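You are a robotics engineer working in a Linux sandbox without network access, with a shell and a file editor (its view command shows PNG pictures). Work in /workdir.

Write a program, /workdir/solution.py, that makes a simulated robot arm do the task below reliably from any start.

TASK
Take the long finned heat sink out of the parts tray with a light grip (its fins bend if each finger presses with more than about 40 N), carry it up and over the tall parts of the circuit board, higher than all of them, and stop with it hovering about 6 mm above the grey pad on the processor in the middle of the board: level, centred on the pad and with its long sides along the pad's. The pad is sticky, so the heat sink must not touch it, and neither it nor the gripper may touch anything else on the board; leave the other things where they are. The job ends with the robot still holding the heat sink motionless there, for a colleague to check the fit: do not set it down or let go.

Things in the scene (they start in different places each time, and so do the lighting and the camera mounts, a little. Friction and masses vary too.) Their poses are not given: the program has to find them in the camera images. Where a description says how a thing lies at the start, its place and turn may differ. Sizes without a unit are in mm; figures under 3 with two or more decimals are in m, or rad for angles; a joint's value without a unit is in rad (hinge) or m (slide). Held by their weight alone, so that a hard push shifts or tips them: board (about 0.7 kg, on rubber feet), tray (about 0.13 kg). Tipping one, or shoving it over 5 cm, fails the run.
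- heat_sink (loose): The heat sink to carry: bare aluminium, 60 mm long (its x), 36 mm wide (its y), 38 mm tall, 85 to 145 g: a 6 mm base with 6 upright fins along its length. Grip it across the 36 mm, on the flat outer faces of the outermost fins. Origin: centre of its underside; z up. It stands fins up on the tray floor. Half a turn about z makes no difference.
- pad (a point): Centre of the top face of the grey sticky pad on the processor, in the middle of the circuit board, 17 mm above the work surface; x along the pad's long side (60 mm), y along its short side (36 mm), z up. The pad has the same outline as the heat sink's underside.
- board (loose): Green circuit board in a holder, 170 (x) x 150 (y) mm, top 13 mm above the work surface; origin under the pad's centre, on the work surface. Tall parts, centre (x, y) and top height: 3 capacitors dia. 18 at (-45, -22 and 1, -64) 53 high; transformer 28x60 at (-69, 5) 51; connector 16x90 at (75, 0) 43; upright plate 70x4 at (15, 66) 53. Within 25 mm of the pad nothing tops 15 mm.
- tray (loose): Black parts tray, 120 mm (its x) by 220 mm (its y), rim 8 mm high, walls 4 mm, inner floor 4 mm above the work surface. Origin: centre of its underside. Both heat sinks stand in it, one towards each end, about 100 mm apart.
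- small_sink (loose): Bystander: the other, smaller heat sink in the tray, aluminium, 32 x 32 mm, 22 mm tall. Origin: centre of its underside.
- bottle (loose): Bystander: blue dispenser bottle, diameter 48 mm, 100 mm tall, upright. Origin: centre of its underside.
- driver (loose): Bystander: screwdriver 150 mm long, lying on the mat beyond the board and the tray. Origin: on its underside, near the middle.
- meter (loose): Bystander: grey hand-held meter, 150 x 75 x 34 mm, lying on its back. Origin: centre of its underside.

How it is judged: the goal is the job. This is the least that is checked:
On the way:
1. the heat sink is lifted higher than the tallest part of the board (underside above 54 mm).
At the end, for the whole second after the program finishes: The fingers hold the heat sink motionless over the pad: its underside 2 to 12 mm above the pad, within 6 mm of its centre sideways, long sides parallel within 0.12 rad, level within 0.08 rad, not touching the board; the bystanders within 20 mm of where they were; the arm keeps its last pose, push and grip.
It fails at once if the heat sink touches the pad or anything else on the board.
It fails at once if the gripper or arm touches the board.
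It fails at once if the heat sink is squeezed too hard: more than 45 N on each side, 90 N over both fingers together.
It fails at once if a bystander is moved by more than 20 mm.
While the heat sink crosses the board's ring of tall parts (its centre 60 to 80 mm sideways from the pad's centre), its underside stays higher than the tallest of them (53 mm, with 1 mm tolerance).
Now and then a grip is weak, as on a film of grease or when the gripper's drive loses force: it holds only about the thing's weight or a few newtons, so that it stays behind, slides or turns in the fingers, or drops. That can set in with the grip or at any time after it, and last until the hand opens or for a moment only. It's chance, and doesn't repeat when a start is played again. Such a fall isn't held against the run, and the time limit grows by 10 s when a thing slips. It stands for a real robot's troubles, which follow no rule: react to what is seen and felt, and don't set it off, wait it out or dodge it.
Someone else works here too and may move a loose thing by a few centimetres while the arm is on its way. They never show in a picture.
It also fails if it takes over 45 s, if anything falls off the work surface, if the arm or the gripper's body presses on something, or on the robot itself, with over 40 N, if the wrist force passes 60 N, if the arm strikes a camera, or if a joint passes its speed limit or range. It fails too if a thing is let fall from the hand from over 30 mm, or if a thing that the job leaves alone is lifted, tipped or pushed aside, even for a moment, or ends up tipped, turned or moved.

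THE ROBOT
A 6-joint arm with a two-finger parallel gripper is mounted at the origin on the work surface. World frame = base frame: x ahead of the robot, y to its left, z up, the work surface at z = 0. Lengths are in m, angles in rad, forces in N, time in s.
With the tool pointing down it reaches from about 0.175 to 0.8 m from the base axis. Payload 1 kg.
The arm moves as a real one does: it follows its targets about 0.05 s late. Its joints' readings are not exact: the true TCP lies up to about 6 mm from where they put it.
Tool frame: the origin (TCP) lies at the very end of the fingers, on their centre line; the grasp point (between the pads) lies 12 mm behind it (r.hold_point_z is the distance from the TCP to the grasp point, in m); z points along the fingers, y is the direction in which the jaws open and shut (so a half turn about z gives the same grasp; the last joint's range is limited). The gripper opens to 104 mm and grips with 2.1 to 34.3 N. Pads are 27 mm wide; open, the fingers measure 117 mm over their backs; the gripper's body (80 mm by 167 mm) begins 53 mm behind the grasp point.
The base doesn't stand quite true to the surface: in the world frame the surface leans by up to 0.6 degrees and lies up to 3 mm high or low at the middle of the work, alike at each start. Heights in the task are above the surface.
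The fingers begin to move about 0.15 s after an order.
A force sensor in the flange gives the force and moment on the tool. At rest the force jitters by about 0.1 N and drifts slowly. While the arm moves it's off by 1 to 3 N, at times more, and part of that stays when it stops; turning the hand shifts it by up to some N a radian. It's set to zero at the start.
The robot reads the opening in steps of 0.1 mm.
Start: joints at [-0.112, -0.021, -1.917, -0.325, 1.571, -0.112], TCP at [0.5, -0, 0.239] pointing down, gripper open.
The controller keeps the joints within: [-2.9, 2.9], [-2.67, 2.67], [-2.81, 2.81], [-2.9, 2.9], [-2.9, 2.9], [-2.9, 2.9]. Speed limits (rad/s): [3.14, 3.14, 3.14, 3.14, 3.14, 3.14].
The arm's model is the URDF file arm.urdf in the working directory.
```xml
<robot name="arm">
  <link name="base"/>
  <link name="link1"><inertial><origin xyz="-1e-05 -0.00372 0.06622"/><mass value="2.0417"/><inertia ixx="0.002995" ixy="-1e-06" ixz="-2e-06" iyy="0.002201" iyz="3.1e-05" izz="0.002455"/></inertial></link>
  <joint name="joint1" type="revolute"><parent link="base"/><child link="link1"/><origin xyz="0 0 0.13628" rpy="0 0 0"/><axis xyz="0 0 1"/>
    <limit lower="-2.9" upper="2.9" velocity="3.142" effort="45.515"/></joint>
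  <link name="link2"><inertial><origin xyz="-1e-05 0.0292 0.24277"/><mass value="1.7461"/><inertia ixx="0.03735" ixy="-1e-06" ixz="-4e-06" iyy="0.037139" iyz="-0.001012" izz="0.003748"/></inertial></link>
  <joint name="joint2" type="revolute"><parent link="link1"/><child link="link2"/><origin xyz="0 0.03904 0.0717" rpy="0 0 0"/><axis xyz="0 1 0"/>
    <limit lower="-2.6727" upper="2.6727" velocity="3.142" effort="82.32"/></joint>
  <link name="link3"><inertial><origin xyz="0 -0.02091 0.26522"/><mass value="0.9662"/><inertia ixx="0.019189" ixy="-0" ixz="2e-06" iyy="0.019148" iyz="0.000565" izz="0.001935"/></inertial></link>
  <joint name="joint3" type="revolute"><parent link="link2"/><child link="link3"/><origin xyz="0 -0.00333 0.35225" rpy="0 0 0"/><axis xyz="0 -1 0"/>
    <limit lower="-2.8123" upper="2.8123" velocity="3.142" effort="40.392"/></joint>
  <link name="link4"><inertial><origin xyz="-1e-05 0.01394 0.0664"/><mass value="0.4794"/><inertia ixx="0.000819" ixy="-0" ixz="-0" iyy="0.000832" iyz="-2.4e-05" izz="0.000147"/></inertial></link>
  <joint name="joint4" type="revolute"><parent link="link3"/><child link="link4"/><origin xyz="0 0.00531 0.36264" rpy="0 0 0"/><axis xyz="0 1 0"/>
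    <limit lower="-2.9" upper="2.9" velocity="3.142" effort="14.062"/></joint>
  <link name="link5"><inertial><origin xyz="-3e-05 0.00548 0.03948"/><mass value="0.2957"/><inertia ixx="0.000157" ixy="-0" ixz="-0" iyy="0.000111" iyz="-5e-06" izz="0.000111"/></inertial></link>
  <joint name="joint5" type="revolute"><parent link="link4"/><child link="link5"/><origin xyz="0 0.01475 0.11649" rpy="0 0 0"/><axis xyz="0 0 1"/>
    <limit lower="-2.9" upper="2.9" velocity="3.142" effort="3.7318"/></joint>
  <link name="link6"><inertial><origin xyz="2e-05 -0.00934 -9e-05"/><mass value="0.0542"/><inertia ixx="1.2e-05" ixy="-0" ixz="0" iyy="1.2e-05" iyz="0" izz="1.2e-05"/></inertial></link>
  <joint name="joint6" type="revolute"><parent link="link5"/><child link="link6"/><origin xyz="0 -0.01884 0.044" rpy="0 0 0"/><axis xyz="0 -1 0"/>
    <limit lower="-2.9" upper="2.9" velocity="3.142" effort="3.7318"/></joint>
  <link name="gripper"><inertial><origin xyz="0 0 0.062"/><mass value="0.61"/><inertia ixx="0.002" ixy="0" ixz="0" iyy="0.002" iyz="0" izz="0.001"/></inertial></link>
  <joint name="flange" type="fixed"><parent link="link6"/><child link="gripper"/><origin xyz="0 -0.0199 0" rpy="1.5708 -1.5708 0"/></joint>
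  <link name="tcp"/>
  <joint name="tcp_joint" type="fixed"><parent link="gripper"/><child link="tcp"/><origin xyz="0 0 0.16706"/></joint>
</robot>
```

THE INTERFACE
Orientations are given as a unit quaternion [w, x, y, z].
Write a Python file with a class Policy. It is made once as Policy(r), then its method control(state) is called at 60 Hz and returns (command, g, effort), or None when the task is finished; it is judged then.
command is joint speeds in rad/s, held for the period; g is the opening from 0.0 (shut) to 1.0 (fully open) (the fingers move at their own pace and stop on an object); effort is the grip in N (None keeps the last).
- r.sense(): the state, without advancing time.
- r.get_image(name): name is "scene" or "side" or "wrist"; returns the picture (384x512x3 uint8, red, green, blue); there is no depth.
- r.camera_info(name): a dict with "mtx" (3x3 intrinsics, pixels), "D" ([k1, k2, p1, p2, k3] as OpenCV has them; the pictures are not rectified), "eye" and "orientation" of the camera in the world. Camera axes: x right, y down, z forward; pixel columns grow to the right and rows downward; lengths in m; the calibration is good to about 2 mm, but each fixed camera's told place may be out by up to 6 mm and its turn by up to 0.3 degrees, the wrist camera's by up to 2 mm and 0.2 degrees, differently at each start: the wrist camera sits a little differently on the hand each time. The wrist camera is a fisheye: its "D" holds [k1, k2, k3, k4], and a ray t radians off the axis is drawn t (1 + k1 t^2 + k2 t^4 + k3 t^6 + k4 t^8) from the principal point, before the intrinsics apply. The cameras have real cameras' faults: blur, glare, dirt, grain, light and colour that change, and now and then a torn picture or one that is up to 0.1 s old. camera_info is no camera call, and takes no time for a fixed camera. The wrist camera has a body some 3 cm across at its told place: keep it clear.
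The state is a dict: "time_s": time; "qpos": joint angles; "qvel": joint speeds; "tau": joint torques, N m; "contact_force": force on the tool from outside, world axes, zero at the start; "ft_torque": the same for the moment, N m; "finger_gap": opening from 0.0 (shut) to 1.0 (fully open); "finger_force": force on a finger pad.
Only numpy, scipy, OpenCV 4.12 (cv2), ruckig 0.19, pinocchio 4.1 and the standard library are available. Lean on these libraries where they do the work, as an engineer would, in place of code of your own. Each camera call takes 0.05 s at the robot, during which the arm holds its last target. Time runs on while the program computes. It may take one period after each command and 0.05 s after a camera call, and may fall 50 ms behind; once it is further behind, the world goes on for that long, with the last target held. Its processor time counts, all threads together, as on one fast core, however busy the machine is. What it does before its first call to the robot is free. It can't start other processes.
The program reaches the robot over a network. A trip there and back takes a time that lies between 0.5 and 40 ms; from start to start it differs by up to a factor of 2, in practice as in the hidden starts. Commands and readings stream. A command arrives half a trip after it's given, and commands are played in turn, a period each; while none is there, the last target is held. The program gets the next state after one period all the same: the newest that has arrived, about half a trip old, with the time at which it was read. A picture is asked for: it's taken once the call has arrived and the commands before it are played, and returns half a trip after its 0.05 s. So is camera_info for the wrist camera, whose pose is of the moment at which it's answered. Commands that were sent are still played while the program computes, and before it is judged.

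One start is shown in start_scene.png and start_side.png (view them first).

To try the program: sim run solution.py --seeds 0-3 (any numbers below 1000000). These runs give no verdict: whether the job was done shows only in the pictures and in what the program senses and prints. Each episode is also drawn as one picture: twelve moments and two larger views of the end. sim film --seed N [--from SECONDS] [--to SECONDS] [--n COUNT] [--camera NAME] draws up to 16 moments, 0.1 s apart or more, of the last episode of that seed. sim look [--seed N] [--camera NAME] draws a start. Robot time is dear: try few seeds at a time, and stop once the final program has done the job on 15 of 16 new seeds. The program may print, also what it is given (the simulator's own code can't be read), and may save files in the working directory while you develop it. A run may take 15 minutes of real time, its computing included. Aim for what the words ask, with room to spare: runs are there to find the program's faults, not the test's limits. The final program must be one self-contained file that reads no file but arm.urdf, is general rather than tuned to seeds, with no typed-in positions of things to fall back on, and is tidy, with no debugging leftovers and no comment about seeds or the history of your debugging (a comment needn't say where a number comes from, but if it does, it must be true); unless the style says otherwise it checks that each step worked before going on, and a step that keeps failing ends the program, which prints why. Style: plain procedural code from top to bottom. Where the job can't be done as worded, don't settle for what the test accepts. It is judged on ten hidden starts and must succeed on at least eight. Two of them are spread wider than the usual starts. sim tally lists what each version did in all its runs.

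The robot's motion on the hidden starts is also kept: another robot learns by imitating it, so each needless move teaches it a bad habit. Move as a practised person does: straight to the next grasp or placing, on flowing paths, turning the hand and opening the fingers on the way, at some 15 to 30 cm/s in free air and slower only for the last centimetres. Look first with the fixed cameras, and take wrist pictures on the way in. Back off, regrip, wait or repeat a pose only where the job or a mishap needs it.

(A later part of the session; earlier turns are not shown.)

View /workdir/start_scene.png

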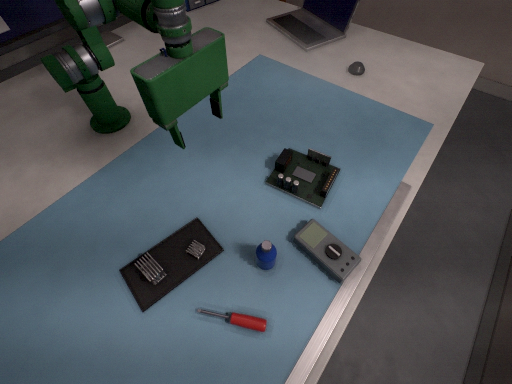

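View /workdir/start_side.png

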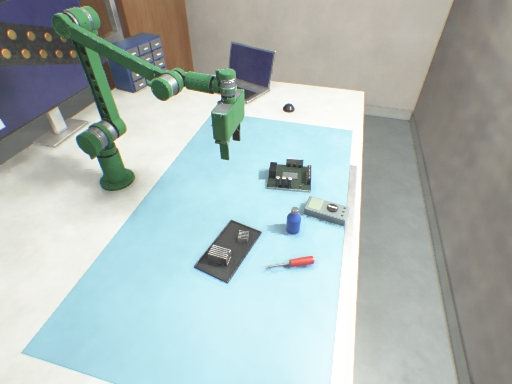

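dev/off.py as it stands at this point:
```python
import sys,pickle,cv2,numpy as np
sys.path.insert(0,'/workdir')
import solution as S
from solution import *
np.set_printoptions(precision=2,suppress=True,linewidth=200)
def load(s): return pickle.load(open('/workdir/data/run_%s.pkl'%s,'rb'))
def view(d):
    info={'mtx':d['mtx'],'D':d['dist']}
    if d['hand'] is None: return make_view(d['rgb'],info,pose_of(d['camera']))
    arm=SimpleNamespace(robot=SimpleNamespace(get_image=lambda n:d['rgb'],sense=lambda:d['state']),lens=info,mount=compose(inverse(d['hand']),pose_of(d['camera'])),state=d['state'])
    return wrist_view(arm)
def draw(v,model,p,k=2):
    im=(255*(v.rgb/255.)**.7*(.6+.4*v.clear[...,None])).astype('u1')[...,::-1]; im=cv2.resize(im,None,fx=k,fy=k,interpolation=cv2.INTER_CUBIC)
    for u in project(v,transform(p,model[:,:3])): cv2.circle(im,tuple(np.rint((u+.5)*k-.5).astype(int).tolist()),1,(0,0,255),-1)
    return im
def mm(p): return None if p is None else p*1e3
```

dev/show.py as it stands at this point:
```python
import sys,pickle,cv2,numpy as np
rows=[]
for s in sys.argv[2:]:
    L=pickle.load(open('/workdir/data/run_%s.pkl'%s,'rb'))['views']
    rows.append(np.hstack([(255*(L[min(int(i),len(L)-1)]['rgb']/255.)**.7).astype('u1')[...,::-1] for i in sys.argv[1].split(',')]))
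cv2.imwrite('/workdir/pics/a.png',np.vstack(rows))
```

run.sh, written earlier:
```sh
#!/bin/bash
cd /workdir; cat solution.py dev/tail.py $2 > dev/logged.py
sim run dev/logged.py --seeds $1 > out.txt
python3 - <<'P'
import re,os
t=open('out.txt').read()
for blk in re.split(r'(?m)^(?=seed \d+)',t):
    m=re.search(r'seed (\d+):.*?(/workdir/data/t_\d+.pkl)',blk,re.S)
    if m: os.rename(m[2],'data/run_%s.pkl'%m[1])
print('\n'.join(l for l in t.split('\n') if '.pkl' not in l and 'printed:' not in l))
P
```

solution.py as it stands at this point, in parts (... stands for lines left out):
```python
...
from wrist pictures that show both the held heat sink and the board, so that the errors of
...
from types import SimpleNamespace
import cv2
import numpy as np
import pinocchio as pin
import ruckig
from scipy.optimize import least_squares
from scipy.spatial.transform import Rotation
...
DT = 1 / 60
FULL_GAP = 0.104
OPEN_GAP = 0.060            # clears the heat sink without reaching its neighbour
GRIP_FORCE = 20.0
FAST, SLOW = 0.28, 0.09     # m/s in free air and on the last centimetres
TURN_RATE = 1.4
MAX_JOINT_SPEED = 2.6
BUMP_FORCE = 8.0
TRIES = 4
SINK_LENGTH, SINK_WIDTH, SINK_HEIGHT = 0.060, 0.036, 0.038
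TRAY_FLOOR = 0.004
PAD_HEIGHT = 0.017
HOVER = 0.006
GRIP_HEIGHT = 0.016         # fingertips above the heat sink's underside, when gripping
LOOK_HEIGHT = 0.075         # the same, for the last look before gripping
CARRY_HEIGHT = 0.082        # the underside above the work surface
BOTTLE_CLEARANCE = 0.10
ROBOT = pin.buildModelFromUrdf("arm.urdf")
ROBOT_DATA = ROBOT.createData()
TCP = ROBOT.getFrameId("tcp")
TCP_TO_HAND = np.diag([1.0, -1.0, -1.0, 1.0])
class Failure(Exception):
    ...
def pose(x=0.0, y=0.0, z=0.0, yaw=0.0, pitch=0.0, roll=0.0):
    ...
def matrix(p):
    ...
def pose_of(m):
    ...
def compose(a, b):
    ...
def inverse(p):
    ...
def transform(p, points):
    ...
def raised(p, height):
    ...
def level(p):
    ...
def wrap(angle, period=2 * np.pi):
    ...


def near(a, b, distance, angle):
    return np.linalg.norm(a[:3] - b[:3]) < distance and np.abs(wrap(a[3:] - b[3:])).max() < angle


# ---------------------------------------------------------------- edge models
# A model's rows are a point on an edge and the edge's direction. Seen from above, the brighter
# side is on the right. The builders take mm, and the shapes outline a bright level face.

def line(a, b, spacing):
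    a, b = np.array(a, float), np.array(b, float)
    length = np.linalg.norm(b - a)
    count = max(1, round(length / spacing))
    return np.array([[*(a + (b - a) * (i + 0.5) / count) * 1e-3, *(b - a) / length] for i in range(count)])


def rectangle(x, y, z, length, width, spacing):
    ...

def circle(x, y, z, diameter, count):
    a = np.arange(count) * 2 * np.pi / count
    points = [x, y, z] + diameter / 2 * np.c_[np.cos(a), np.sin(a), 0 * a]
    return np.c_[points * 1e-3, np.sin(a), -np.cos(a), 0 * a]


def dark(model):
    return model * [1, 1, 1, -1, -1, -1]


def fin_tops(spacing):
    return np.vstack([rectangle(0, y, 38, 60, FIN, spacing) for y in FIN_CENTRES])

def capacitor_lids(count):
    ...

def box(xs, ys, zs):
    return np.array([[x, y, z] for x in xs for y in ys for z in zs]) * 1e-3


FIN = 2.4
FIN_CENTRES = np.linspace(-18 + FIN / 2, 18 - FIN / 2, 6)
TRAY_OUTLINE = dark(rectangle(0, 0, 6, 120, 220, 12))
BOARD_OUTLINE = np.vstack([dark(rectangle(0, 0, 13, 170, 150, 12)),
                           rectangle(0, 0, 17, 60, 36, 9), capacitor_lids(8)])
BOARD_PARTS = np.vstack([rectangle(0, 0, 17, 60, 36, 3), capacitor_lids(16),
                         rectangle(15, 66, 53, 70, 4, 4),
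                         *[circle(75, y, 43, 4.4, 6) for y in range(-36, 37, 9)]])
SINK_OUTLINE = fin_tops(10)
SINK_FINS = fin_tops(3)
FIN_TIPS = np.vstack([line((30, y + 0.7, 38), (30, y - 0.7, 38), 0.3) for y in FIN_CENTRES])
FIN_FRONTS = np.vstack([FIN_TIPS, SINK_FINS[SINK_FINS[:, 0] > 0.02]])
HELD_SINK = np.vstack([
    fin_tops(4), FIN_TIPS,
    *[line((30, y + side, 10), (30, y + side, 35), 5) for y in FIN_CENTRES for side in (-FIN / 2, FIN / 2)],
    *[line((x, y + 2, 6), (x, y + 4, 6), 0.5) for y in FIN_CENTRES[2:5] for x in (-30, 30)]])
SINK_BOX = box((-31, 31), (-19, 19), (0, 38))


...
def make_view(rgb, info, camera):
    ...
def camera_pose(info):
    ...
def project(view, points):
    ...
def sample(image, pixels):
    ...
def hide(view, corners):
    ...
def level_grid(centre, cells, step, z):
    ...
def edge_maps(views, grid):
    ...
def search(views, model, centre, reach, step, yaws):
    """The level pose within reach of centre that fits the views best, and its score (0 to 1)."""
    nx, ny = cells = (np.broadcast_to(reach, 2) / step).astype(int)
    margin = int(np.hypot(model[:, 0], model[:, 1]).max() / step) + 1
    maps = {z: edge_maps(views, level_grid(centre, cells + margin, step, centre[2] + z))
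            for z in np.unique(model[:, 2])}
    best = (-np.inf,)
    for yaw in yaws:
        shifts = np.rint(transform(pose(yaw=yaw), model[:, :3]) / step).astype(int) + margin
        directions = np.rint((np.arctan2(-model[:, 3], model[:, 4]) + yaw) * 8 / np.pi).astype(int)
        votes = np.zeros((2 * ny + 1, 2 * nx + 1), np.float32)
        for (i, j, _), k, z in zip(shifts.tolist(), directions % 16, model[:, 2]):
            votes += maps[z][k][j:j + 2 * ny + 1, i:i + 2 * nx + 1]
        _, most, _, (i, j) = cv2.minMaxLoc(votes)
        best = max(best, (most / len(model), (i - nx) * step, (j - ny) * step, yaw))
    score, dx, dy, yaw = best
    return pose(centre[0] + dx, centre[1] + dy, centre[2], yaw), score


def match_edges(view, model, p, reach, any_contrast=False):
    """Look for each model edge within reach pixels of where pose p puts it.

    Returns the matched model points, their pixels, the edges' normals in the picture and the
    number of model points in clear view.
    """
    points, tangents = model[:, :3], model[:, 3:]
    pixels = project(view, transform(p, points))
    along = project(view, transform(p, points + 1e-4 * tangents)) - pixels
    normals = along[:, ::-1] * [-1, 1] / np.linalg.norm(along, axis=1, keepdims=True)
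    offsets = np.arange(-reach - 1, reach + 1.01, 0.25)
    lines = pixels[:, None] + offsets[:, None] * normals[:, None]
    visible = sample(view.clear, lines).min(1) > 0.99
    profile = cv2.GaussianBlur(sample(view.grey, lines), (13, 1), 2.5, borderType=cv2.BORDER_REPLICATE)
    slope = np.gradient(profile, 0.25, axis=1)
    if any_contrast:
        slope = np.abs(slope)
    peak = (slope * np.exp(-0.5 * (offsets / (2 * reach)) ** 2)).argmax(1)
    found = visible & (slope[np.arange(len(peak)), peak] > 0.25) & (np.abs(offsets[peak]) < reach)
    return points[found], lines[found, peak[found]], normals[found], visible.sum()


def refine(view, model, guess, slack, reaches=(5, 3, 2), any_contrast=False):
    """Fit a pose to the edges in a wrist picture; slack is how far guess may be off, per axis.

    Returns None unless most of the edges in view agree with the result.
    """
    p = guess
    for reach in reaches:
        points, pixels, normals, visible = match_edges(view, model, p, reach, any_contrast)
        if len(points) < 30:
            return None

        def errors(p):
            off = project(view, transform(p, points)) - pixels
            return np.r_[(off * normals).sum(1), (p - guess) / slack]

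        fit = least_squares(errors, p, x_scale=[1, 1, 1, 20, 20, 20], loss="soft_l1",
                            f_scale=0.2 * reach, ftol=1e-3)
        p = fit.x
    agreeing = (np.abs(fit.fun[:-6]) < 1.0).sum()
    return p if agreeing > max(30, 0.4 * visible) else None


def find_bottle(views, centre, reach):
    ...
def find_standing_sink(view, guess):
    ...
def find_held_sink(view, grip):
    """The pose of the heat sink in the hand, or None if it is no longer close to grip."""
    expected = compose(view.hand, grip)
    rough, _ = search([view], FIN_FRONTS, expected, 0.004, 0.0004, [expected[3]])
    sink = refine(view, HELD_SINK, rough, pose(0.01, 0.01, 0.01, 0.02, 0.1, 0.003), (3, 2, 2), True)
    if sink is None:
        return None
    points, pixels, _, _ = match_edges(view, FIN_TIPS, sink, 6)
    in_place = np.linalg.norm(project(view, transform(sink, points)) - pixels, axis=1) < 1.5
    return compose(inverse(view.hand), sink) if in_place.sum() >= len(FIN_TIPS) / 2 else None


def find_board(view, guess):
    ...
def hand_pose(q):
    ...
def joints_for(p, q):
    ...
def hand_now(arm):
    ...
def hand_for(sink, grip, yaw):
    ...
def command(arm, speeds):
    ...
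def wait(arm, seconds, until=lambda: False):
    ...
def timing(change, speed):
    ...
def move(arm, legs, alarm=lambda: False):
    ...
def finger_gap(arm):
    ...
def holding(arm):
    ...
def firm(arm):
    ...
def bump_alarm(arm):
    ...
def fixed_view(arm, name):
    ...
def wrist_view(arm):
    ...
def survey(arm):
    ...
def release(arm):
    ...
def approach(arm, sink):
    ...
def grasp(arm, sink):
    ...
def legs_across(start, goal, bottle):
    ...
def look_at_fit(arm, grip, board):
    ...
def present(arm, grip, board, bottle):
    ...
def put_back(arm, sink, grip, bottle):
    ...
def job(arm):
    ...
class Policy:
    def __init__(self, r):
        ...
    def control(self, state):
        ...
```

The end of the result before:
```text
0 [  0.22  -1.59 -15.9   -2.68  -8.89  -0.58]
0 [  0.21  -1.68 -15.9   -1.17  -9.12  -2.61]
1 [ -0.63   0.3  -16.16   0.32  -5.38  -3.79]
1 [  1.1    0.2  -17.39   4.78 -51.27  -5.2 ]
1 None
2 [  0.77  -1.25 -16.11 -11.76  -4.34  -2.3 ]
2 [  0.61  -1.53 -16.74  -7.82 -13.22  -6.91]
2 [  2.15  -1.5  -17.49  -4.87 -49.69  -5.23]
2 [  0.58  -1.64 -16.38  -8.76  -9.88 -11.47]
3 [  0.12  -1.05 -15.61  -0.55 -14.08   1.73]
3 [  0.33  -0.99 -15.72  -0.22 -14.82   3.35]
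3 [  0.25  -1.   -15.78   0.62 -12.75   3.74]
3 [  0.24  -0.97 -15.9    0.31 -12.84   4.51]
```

```bash
cd /workdir; python3 - <<'E'
s=open('solution.py').read()
def rep(a,b):
    global s
    assert a in s,a; s=s.replace(a,b)
rep('''# A model's rows are a point on an edge and the edge's direction. Seen from above, the brighter
# side is on the right. The builders take mm, and the shapes outline a bright level face.''','''# A model's rows hold a point on an edge, the edge's direction and its contrast: 1 if its right
# side is the brighter, -1 if its left, 0 if that depends on the light. The builders take mm,
# and the shapes outline a bright level face.''')
rep("def line(a, b, spacing):","def line(a, b, spacing, contrast=1):")
rep("    return np.array([[*(a + (b - a) * (i + 0.5) / count) * 1e-3, *(b - a) / length] for i in range(count)])",
"    return np.array([[*(a + (b - a) * (i + 0.5) / count) * 1e-3, *(b - a) / length, contrast]\n                     for i in range(count)])")
rep("-np.cos(a), 0 * a]","-np.cos(a), np.zeros(count), np.ones(count)]")
rep('''def dark(model):
    return model * [1, 1, 1, -1, -1, -1]''','''def with_contrast(model, contrast):
    return np.c_[model[:, :6], np.full(len(model), contrast)]''')
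rep("dark(rectangle(0, 0, 6, 120, 220, 12))","with_contrast(rectangle(0, 0, 6, 120, 220, 12), -1)")
rep("dark(rectangle(0, 0, 13, 170, 150, 12))","with_contrast(rectangle(0, 0, 13, 170, 150, 12), -1)")
rep("    fin_tops(4), FIN_TIPS,","    with_contrast(fin_tops(4), 0), FIN_TIPS,")
rep("35), 5) for y","35), 5, 0) for y")
rep("    *[line((x, y + 2, 6), (x, y + 4, 6), 0.5) for y in FIN_CENTRES[2:5] for x in (-30, 30)]])",
"    *[line((30, y + 4, 6), (30, y + 2, 6), 0.5) for y in FIN_CENTRES[2:5]],\n    *[line((-30, y + 4, 6), (-30, y + 2, 6), 0.5, 0) for y in FIN_CENTRES[2:5]]])")
rep("np.rint((np.arctan2(-model[:, 3], model[:, 4]) + yaw) * 8 / np.pi).astype(int)","np.rint((to_bright + yaw) * 8 / np.pi).astype(int)")
rep("    best = (-np.inf,)","    to_bright = np.arctan2(model[:, 4], model[:, 3]) - model[:, 6] * np.pi / 2\n    best = (-np.inf,)")
rep(", any_contrast=False","");rep("reach, any_contrast)","reach)");rep("(3, 2, 2), True)","(3, 2, 2))")
rep("model[:, :3], model[:, 3:]","model[:, :3], model[:, 3:6], model[:, 6:]");rep("points, tangents =","points, tangents, contrast =")
rep("    if any_contrast:\n        slope = np.abs(slope)\n","    slope = np.where(contrast == 0, np.abs(slope), contrast * slope)\n")
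open('solution.py','w').write(s)
E
python3 - <<'E'
import sys; sys.path.insert(0,'dev')
from off import *
for s in range(4):
    L=load(s)
    for d in L['views'][4:6]: print(s,mm(find_held_sink(view(d),pose(z=-.016))))
E
dev/run.sh 4-11 | grep -v drawn
```

```text
0 [  0.22  -1.59 -15.9   -2.68  -8.89  -0.58]
0 [  0.22  -1.68 -15.92  -1.02  -9.3   -2.53]
1 [ -0.63   0.3  -16.16   0.32  -5.38  -3.79]
1 [ -0.41   0.11 -15.81   2.64  -9.47 -10.01]
2 [  0.77  -1.25 -16.11 -11.76  -4.34  -2.3 ]
2 [  0.59  -1.52 -16.73  -7.79 -12.81  -6.93]
3 [  0.12  -1.05 -15.61  -0.55 -14.08   1.73]
3 [  0.33  -0.99 -15.72  -0.22 -14.82   3.35]
seed 4: ran (9.1 s, 0.36 s of it while the program computed)
  peaks (forces smoothed over 0.04 s; joint_speed as a share of its limit): {'wrist_N': 1.86, 'joint_speed': 0.55}
    2.26 find_standing_sink 3 [ 0.6487  0.1989  0.0022  1.6137 -0.0001 -0.0001] 17ms
    3.78 find_held_sink 4 [-0.0007 -0.0011 -0.0166  0.0063  0.0037  0.0012] 20ms
    6.45 find_held_sink 5 [-0.0007 -0.0008 -0.0163  0.0015 -0.0003  0.0097] 17ms
    6.45 find_board 5 [ 0.5719 -0.2212 -0.0038  0.0442 -0.0107 -0.0005] 45ms
    7.64 find_held_sink 6 [-0.0007 -0.0008 -0.0161  0.0024  0.0014  0.0098] 22ms
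    7.64 find_board 6 [ 0.5717 -0.2217 -0.0032  0.0423 -0.0187 -0.0038] 41ms
    The heat sink hovers over the pad.
seed 5: ran (8.55 s, 0.34 s of it while the program computed)
  peaks (forces smoothed over 0.04 s; joint_speed as a share of its limit): {'wrist_N': 1.48, 'joint_speed': 0.19}
    2.12 find_standing_sink 3 [ 0.4819 -0.2343 -0.0001  0.1541 -0.0002 -0.0001] 17ms
    3.66 find_held_sink 4 [ 0.0001 -0.0014 -0.0151 -0.007  -0.0164  0.0006] 15ms
    5.89 find_held_sink 5 [ 0.0001 -0.0015 -0.0152 -0.0058 -0.0186 -0.0011] 26ms
    5.89 find_board 5 [ 0.4527  0.0696 -0.0025  0.2762 -0.0107 -0.0003] 36ms
    7.08 find_held_sink 6 [ 0.0001 -0.0015 -0.0154 -0.005  -0.0206 -0.0003] 15ms
    7.08 find_board 6 [ 0.4525  0.0692 -0.0027  0.2737 -0.0205 -0.0019] 43ms
    The heat sink hovers over the pad.
seed 6: ran (21.15 s, 0.39 s of it while the program computed)
  peaks (forces smoothed over 0.04 s; joint_speed as a share of its limit): {'wrist_N': 11.67, 'joint_speed': 0.26}
    2.20 find_standing_sink 3 [ 0.5677  0.2363  0.0037  3.0888 -0.0001 -0.0001] 14ms
    3.73 find_held_sink 4 [ 0.0001 -0.0017 -0.0149  0.0015 -0.0165 -0.0026] 22ms
    The grip gave way.
    9.57 find_standing_sink 5 [ 0.5694  0.239   0.0035  3.0928 -0.     -0.0001] 18ms
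    11.09 find_held_sink 6 [-0.0002 -0.0016 -0.0155  0.002  -0.0147 -0.0012] 20ms
    The grip gave way.
    14.67 find_standing_sink 7 [ 0.5721  0.2393  0.0038  3.0881  0.0001 -0.0002] 22ms
    16.18 find_held_sink 8 [-0.0004 -0.0017 -0.0156  0.0028 -0.0175 -0.0024] 23ms
    18.47 find_held_sink 9 [-0.0007 -0.0015 -0.0163 -0.0016 -0.0118  0.0007] 27ms
    18.47 find_board 9 [ 0.6282 -0.0836  0.0003  0.38   -0.0113 -0.0006] 38ms
    19.66 find_held_sink 10 [-0.0007 -0.0015 -0.0164 -0.0009 -0.0091  0.0016] 20ms
    19.66 find_board 10 [ 0.6279 -0.0848  0.001   0.3802 -0.0101 -0.0121] 33ms
    The heat sink hovers over the pad.
seed 7: ran (9.54 s, 0.35 s of it while the program computed)
  peaks (forces smoothed over 0.04 s; joint_speed as a share of its limit): {'wrist_N': 1.82, 'joint_speed': 0.2}
    2.27 find_standing_sink 3 [ 0.5932 -0.2548  0.0023  2.9675  0.0001 -0.    ] 19ms
    3.80 find_held_sink 4 [-0.0003 -0.0003 -0.0157  0.0023 -0.0095  0.0029] 21ms
    6.90 find_held_sink 5 [-0.0002 -0.0003 -0.0158  0.0017 -0.0082  0.0055] 26ms
    6.90 find_board 5 [ 0.3965  0.2601 -0.0017  0.2097 -0.0051  0.0007] 44ms
    8.08 find_held_sink 6 [-0.0001 -0.0002 -0.0156  0.0011 -0.0089  0.0061] 20ms
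    8.08 find_board 6 [ 0.3962  0.2601 -0.0016  0.2092 -0.0125 -0.0009] 39ms
    The heat sink hovers over the pad.
seed 8: ran (8.58 s, 0.23 s of it while the program computed)
  peaks (forces smoothed over 0.04 s; joint_speed as a share of its limit): {'wrist_N': 1.9, 'joint_speed': 0.33}; upsets: ['board was moved 16 mm at 5.1 s']
    1.93 find_standing_sink 3 [ 0.5723  0.1577  0.003   0.0835 -0.      0.0001] 19ms
    3.45 find_held_sink 4 [-0.0001 -0.0005 -0.0158  0.0006 -0.0125 -0.0008] 34ms
    5.97 find_held_sink 5 [-0.0002 -0.0002 -0.0156 -0.0067 -0.0118 -0.0002] 19ms
    5.97 find_board 5 [ 0.6486 -0.2047 -0.0009  0.8554 -0.0152 -0.0073] 43ms
    7.12 find_held_sink 6 [-0.0001 -0.0002 -0.0152 -0.0051 -0.0113  0.0008] 21ms
    7.12 find_board 6 [ 0.648  -0.2054 -0.0007  0.8515 -0.0164 -0.0233] 49ms
    The heat sink hovers over the pad.
seed 9: ran (9.3 s, 0.29 s of it while the program computed)
  peaks (forces smoothed over 0.04 s; joint_speed as a share of its limit): {'wrist_N': 1.62, 'joint_speed': 0.38}; upsets: ['board was moved 22 mm at 5.7 s']
    2.13 find_standing_sink 3 [ 0.6617 -0.1866  0.0029  1.6699 -0.0002 -0.0002] 14ms
    3.66 find_held_sink 4 [ 0.0016 -0.0016 -0.0158  0.0033 -0.0021  0.0117] 29ms
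    6.64 find_held_sink 5 [ 0.0016 -0.0019 -0.0158  0.006  -0.0031  0.0011] 24ms
    6.64 find_board 5 [ 0.4452  0.2829 -0.0013  0.8434 -0.0013 -0.002 ] 39ms
    7.83 find_held_sink 6 [ 0.0017 -0.0018 -0.0155  0.0049 -0.0031  0.0018] 20ms
    7.83 find_board 6 [ 0.4457  0.2832 -0.0015  0.8411 -0.0205 -0.0156] 49ms
    The heat sink hovers over the pad.
seed 10: ran (8.48 s, 0.31 s of it while the program computed)
  peaks (forces smoothed over 0.04 s; joint_speed as a share of its limit): {'wrist_N': 1.91, 'joint_speed': 0.62}
    2.15 find_standing_sink 3 [ 0.4808  0.1053  0.0003  1.65   -0.0003 -0.0002] 19ms
    3.67 find_held_sink 4 [ 0.0001  0.0003 -0.0147  0.0036 -0.0003  0.0092] 23ms
    5.91 find_held_sink 5 [ 0.0001  0.0008 -0.0145 -0.0056  0.0014  0.018 ] 17ms
    5.91 find_board 5 [ 0.5166 -0.1978 -0.0029  0.1223 -0.0075 -0.0008] 34ms
    7.02 find_held_sink 6 [ 0.      0.0008 -0.0145 -0.0047  0.0023  0.0154] 22ms
    7.02 find_board 6 [ 0.5164 -0.1967 -0.003   0.1091 -0.0036 -0.0011] 70ms
    The heat sink hovers over the pad.
seed 11: ran (8.3 s, 0.23 s of it while the program computed)
  peaks (forces smoothed over 0.04 s; joint_speed as a share of its limit): {'wrist_N': 1.57, 'joint_speed': 0.22}
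    1.77 find_standing_sink 3 [ 0.4953  0.127   0.0007  0.0767 -0.0001 -0.    ] 17ms
    3.30 find_held_sink 4 [ 0.0007 -0.0016 -0.0147  0.0027 -0.0168  0.0009] 22ms
    5.73 find_held_sink 5 [ 0.0005 -0.0016 -0.0145  0.0001 -0.0148 -0.0015] 27ms
    5.73 find_board 5 [ 0.3902 -0.2285 -0.0037 -0.0168 -0.0101 -0.0029] 53ms
    6.91 find_held_sink 6 [ 0.0005 -0.0015 -0.0147  0.0002 -0.0147  0.0015] 16ms
    6.91 find_board 6 [ 0.3901 -0.2281 -0.0037 -0.0195 -0.022  -0.0029] 35ms
    The heat sink hovers over the pad.
8 run
```

```bash
cd /workdir; cat > dev/trace.py <<'E'
from off import *
L=load(sys.argv[1]); a,b=map(float,sys.argv[2:4])
for st,o in L['states'][::int(sys.argv[4])]:
    if a<st['time_s']<b: print('%.2f'%st['time_s'],(hand_pose(st['qpos'])[:3]*1e3).round(),'%.1f %.1f'%(st['finger_gap']*104,st['finger_force']),st['contact_force'].round(1))
E
python3 dev/trace.py 6 3.5 15 7; python3 dev/show.py 4,5,6,10 6 8 9 10
```

View /workdir/pics/a.png

```text
3.54 [568. 236.  19.] 60.1 0.0 [ 0.2 -0.3  0.3]
3.66 [568. 236.  20.] 40.1 0.6 [ 0.2 -0.7  0.4]
3.88 [568. 236.  20.] 36.0 20.0 [ 0.1 -0.4  0.6]
3.99 [568. 236.  20.] 36.0 20.0 [0.5 0.1 0.6]
4.11 [566. 235.  23.] 36.0 20.0 [-0.5 -0.5 -2.1]
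4.22 [566. 235.  38.] 36.0 20.0 [ 0.6 -0.2 -1.2]
4.34 [567. 235.  60.] 36.0 20.0 [ 0.7  1.2 -1.6]
4.46 [567. 235.  81.] 36.0 20.0 [ 0.1  1.  -1.8]
4.58 [569. 228.  94.] 36.0 20.0 [-0.8  0.  -0.5]
4.69 [574. 206.  98.] 36.0 20.0 [-0.8  0.7  0.6]
4.81 [579. 176.  97.] 36.0 20.0 [ 0.9  0.9 -1. ]
4.92 [586. 143.  97.] 36.0 20.0 [ 1.   0.9 -1.1]
5.04 [592. 111.  97.] 36.0 20.0 [-0.  1. -1.]
5.16 [598.  78.  97.] 36.0 20.0 [-0.   0.8 -1.3]
5.28 [604.  45.  98.] 36.1 10.8 [-0.1  1.1 -2.4]
5.39 [610.  13.  98.] 36.0 20.0 [-0.  -0.1 -1.5]
5.51 [612.   3.  98.] 36.0 20.0 [-1.   0.3 -0.2]
5.62 [612.   4.  98.] 36.0 20.0 [-0.9 -0.1 -0.8]
5.74 [612.   5.  97.] 36.0 20.0 [-1.2  0.2 -0.5]
5.86 [612.   6.  97.] 36.0 20.0 [-1.2  0.1 -1.1]
5.97 [612.  11.  96.] 36.0 20.0 [-0.7  0.2 -0.7]
6.09 [608.  30.  96.] 36.0 20.0 [-2.2 -1.8  0.9]
6.21 [602.  59.  96.] 36.0 20.0 [-2.  -0.1  0.8]
6.33 [596.  92.  96.] 36.0 20.0 [-0.7  0.5 -1.6]
6.44 [590. 125.  96.] 36.0 20.0 [-0.4  0.8 -1. ]
6.56 [583. 157.  96.] 36.0 20.0 [-1.  -1.3 -1.1]
6.67 [577. 189.  96.] 36.0 20.0 [ 0.1 -0.9 -1.3]
6.79 [571. 218.  96.] 36.0 20.0 [ 0.5 -0.7  0.6]
6.91 [568. 235.  94.] 36.0 20.0 [-0.2 -0.7 -0.8]
7.03 [568. 240.  85.] 36.0 20.0 [-0.6  0.5  0.2]
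7.14 [568. 240.  69.] 36.0 20.0 [ 0.6  0.1 -0.3]
7.26 [568. 239.  55.] 36.0 20.0 [ 0.   0.  -1.6]
7.38 [568. 238.  48.] 36.0 20.0 [-0.   0.  -0.8]
7.49 [569. 237.  48.] 36.0 20.0 [ 0.2 -0.1 -0.9]
7.61 [569. 238.  48.] 36.0 20.0 [-0.2 -0.3 -0.7]
7.72 [569. 238.  46.] 36.0 20.0 [ 0.2 -0.   0.2]
7.84 [568. 238.  40.] 36.0 20.0 [-0.1  0.  -0.4]
7.96 [568. 238.  35.] 36.0 20.0 [ 0.2 -0.5 -0.4]
8.07 [567. 239.  29.] 36.0 20.0 [-0.1 -0.8 -0.7]
8.19 [568. 239.  25.] 36.0 20.0 [ 0.7 -0.1  2.1]
8.31 [570. 240.  25.] 36.0 20.0 [-2.9 -1.3 11.6]
8.43 [570. 240.  25.] 36.0 20.0 [-3.  -0.8 10.9]
8.54 [570. 240.  25.] 36.0 20.0 [-2.8 -1.1 10.8]
8.66 [569. 240.  24.] 38.0 0.0 [-0.2 -0.3  1.6]
8.78 [567. 239.  21.] 57.0 0.0 [ 0.2 -0.1  1. ]
8.89 [567. 239.  20.] 59.8 0.0 [-0.3  0.1  0.9]
9.01 [566. 239.  23.] 59.9 0.0 [0.7 0.6 0.2]
9.12 [565. 238.  37.] 60.1 0.0 [-0.1  0.7 -0.2]
9.24 [565. 238.  56.] 60.1 0.0 [ 0.2 -1.7 -0.8]
9.36 [566. 237.  71.] 60.1 0.0 [ 0.9 -0.3 -0.5]
9.47 [567. 237.  77.] 60.1 0.0 [-0.2  0.1 -0.2]
9.69 [567. 236.  77.] 60.1 0.0 [ 0.  -0.1 -0.2]
9.81 [567. 236.  77.] 60.1 0.0 [ 0.2 -0.  -0. ]
9.93 [568. 237.  76.] 60.1 0.0 [-0.9  0.5  1. ]
10.04 [570. 237.  68.] 60.1 0.0 [0.  0.2 0.9]
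10.16 [571. 238.  58.] 60.1 0.0 [ 0.6 -0.2  1.3]
10.28 [571. 239.  47.] 60.1 0.0 [ 0.2 -0.1  0.9]
10.39 [570. 239.  36.] 60.1 0.0 [-0.9 -0.3 -0.5]
10.51 [570. 239.  26.] 60.1 0.0 [-0.1  0.7  0.3]
10.62 [570. 239.  20.] 60.1 0.0 [ 0.  -0.1  0.4]
10.74 [570. 239.  20.] 60.1 0.0 [-0.4 -0.1  0.5]
10.86 [570. 239.  20.] 60.1 0.0 [-0.3 -0.1  0.8]
10.97 [570. 239.  20.] 52.1 0.0 [-0.5 -0.2  0.8]
11.09 [570. 240.  20.] 36.0 20.0 [-0.6 -0.3  1.7]
11.30 [570. 240.  20.] 36.0 20.0 [-0.1 -0.3  0.7]
11.42 [569. 239.  21.] 36.0 20.0 [-0.3  0.2 -1.8]
11.53 [568. 238.  31.] 36.0 20.0 [ 0.4  0.1 -0.9]
11.65 [568. 238.  51.] 36.1 12.0 [ 0.5 -1.  -1.6]
11.77 [569. 239.  73.] 36.0 20.0 [ 1.1 -0.3  0.4]
11.88 [569. 239.  77.] 36.0 20.0 [-0.9 -0.4 -1.7]
12.00 [570. 239.  77.] 36.0 20.0 [-0.4 -0.2 -1. ]
12.12 [570. 239.  77.] 36.0 20.0 [-0.4 -0.2 -0.4]
12.23 [571. 239.  73.] 36.0 20.0 [ 0.   0.1 -0.5]
12.35 [570. 239.  67.] 36.0 20.0 [ 0.5 -1.   0.3]
12.47 [570. 239.  61.] 36.0 20.0 [ 0.5  0.2 -0.5]
12.58 [570. 239.  56.] 36.0 20.0 [ 0.3 -0.6 -0.6]
12.70 [570. 239.  51.] 36.0 20.0 [-0.8 -0.1 -0.6]
12.82 [570. 239.  45.] 36.0 20.0 [-0.8  0.1 -0.4]
12.93 [570. 239.  40.] 36.0 20.0 [ 0.1  0.1 -0.1]
13.05 [570. 239.  35.] 36.0 20.0 [ 0.7 -0.4 -1.4]
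13.17 [570. 239.  30.] 36.0 20.0 [ 0.8  0.4 -0.7]
13.28 [571. 240.  25.] 36.0 20.0 [-0.3 -1.3  3.1]
13.40 [573. 241.  25.] 36.0 20.0 [-3.4 -1.7 11.4]
13.52 [573. 241.  25.] 36.0 20.0 [-3.4 -1.8 11.2]
13.63 [573. 241.  25.] 36.0 20.0 [-3.5 -1.9 11.2]
13.75 [572. 240.  24.] 38.0 0.0 [ 0.8 -0.1  1.5]
13.87 [571. 240.  21.] 57.0 0.0 [ 0.3 -0.5  0.7]
13.98 [570. 240.  21.] 59.8 0.0 [0.  0.2 0.4]
14.10 [569. 239.  24.] 59.9 0.0 [-0.6  0.  -0.5]
14.22 [568. 239.  38.] 60.1 0.0 [-0.2  0.1  0.5]
14.33 [568. 239.  56.] 60.1 0.0 [-0.6  0.4 -0.2]
14.45 [568. 239.  71.] 60.1 0.0 [-0.8  1.2 -0.3]
14.57 [568. 239.  76.] 60.1 0.0 [ 0.  -0.2  0. ]
14.78 [568. 239.  77.] 60.1 0.0 [-0.2 -0.1 -0.2]
14.89 [568. 239.  77.] 60.1 0.0 [-0.3  0.1  0.1]
```

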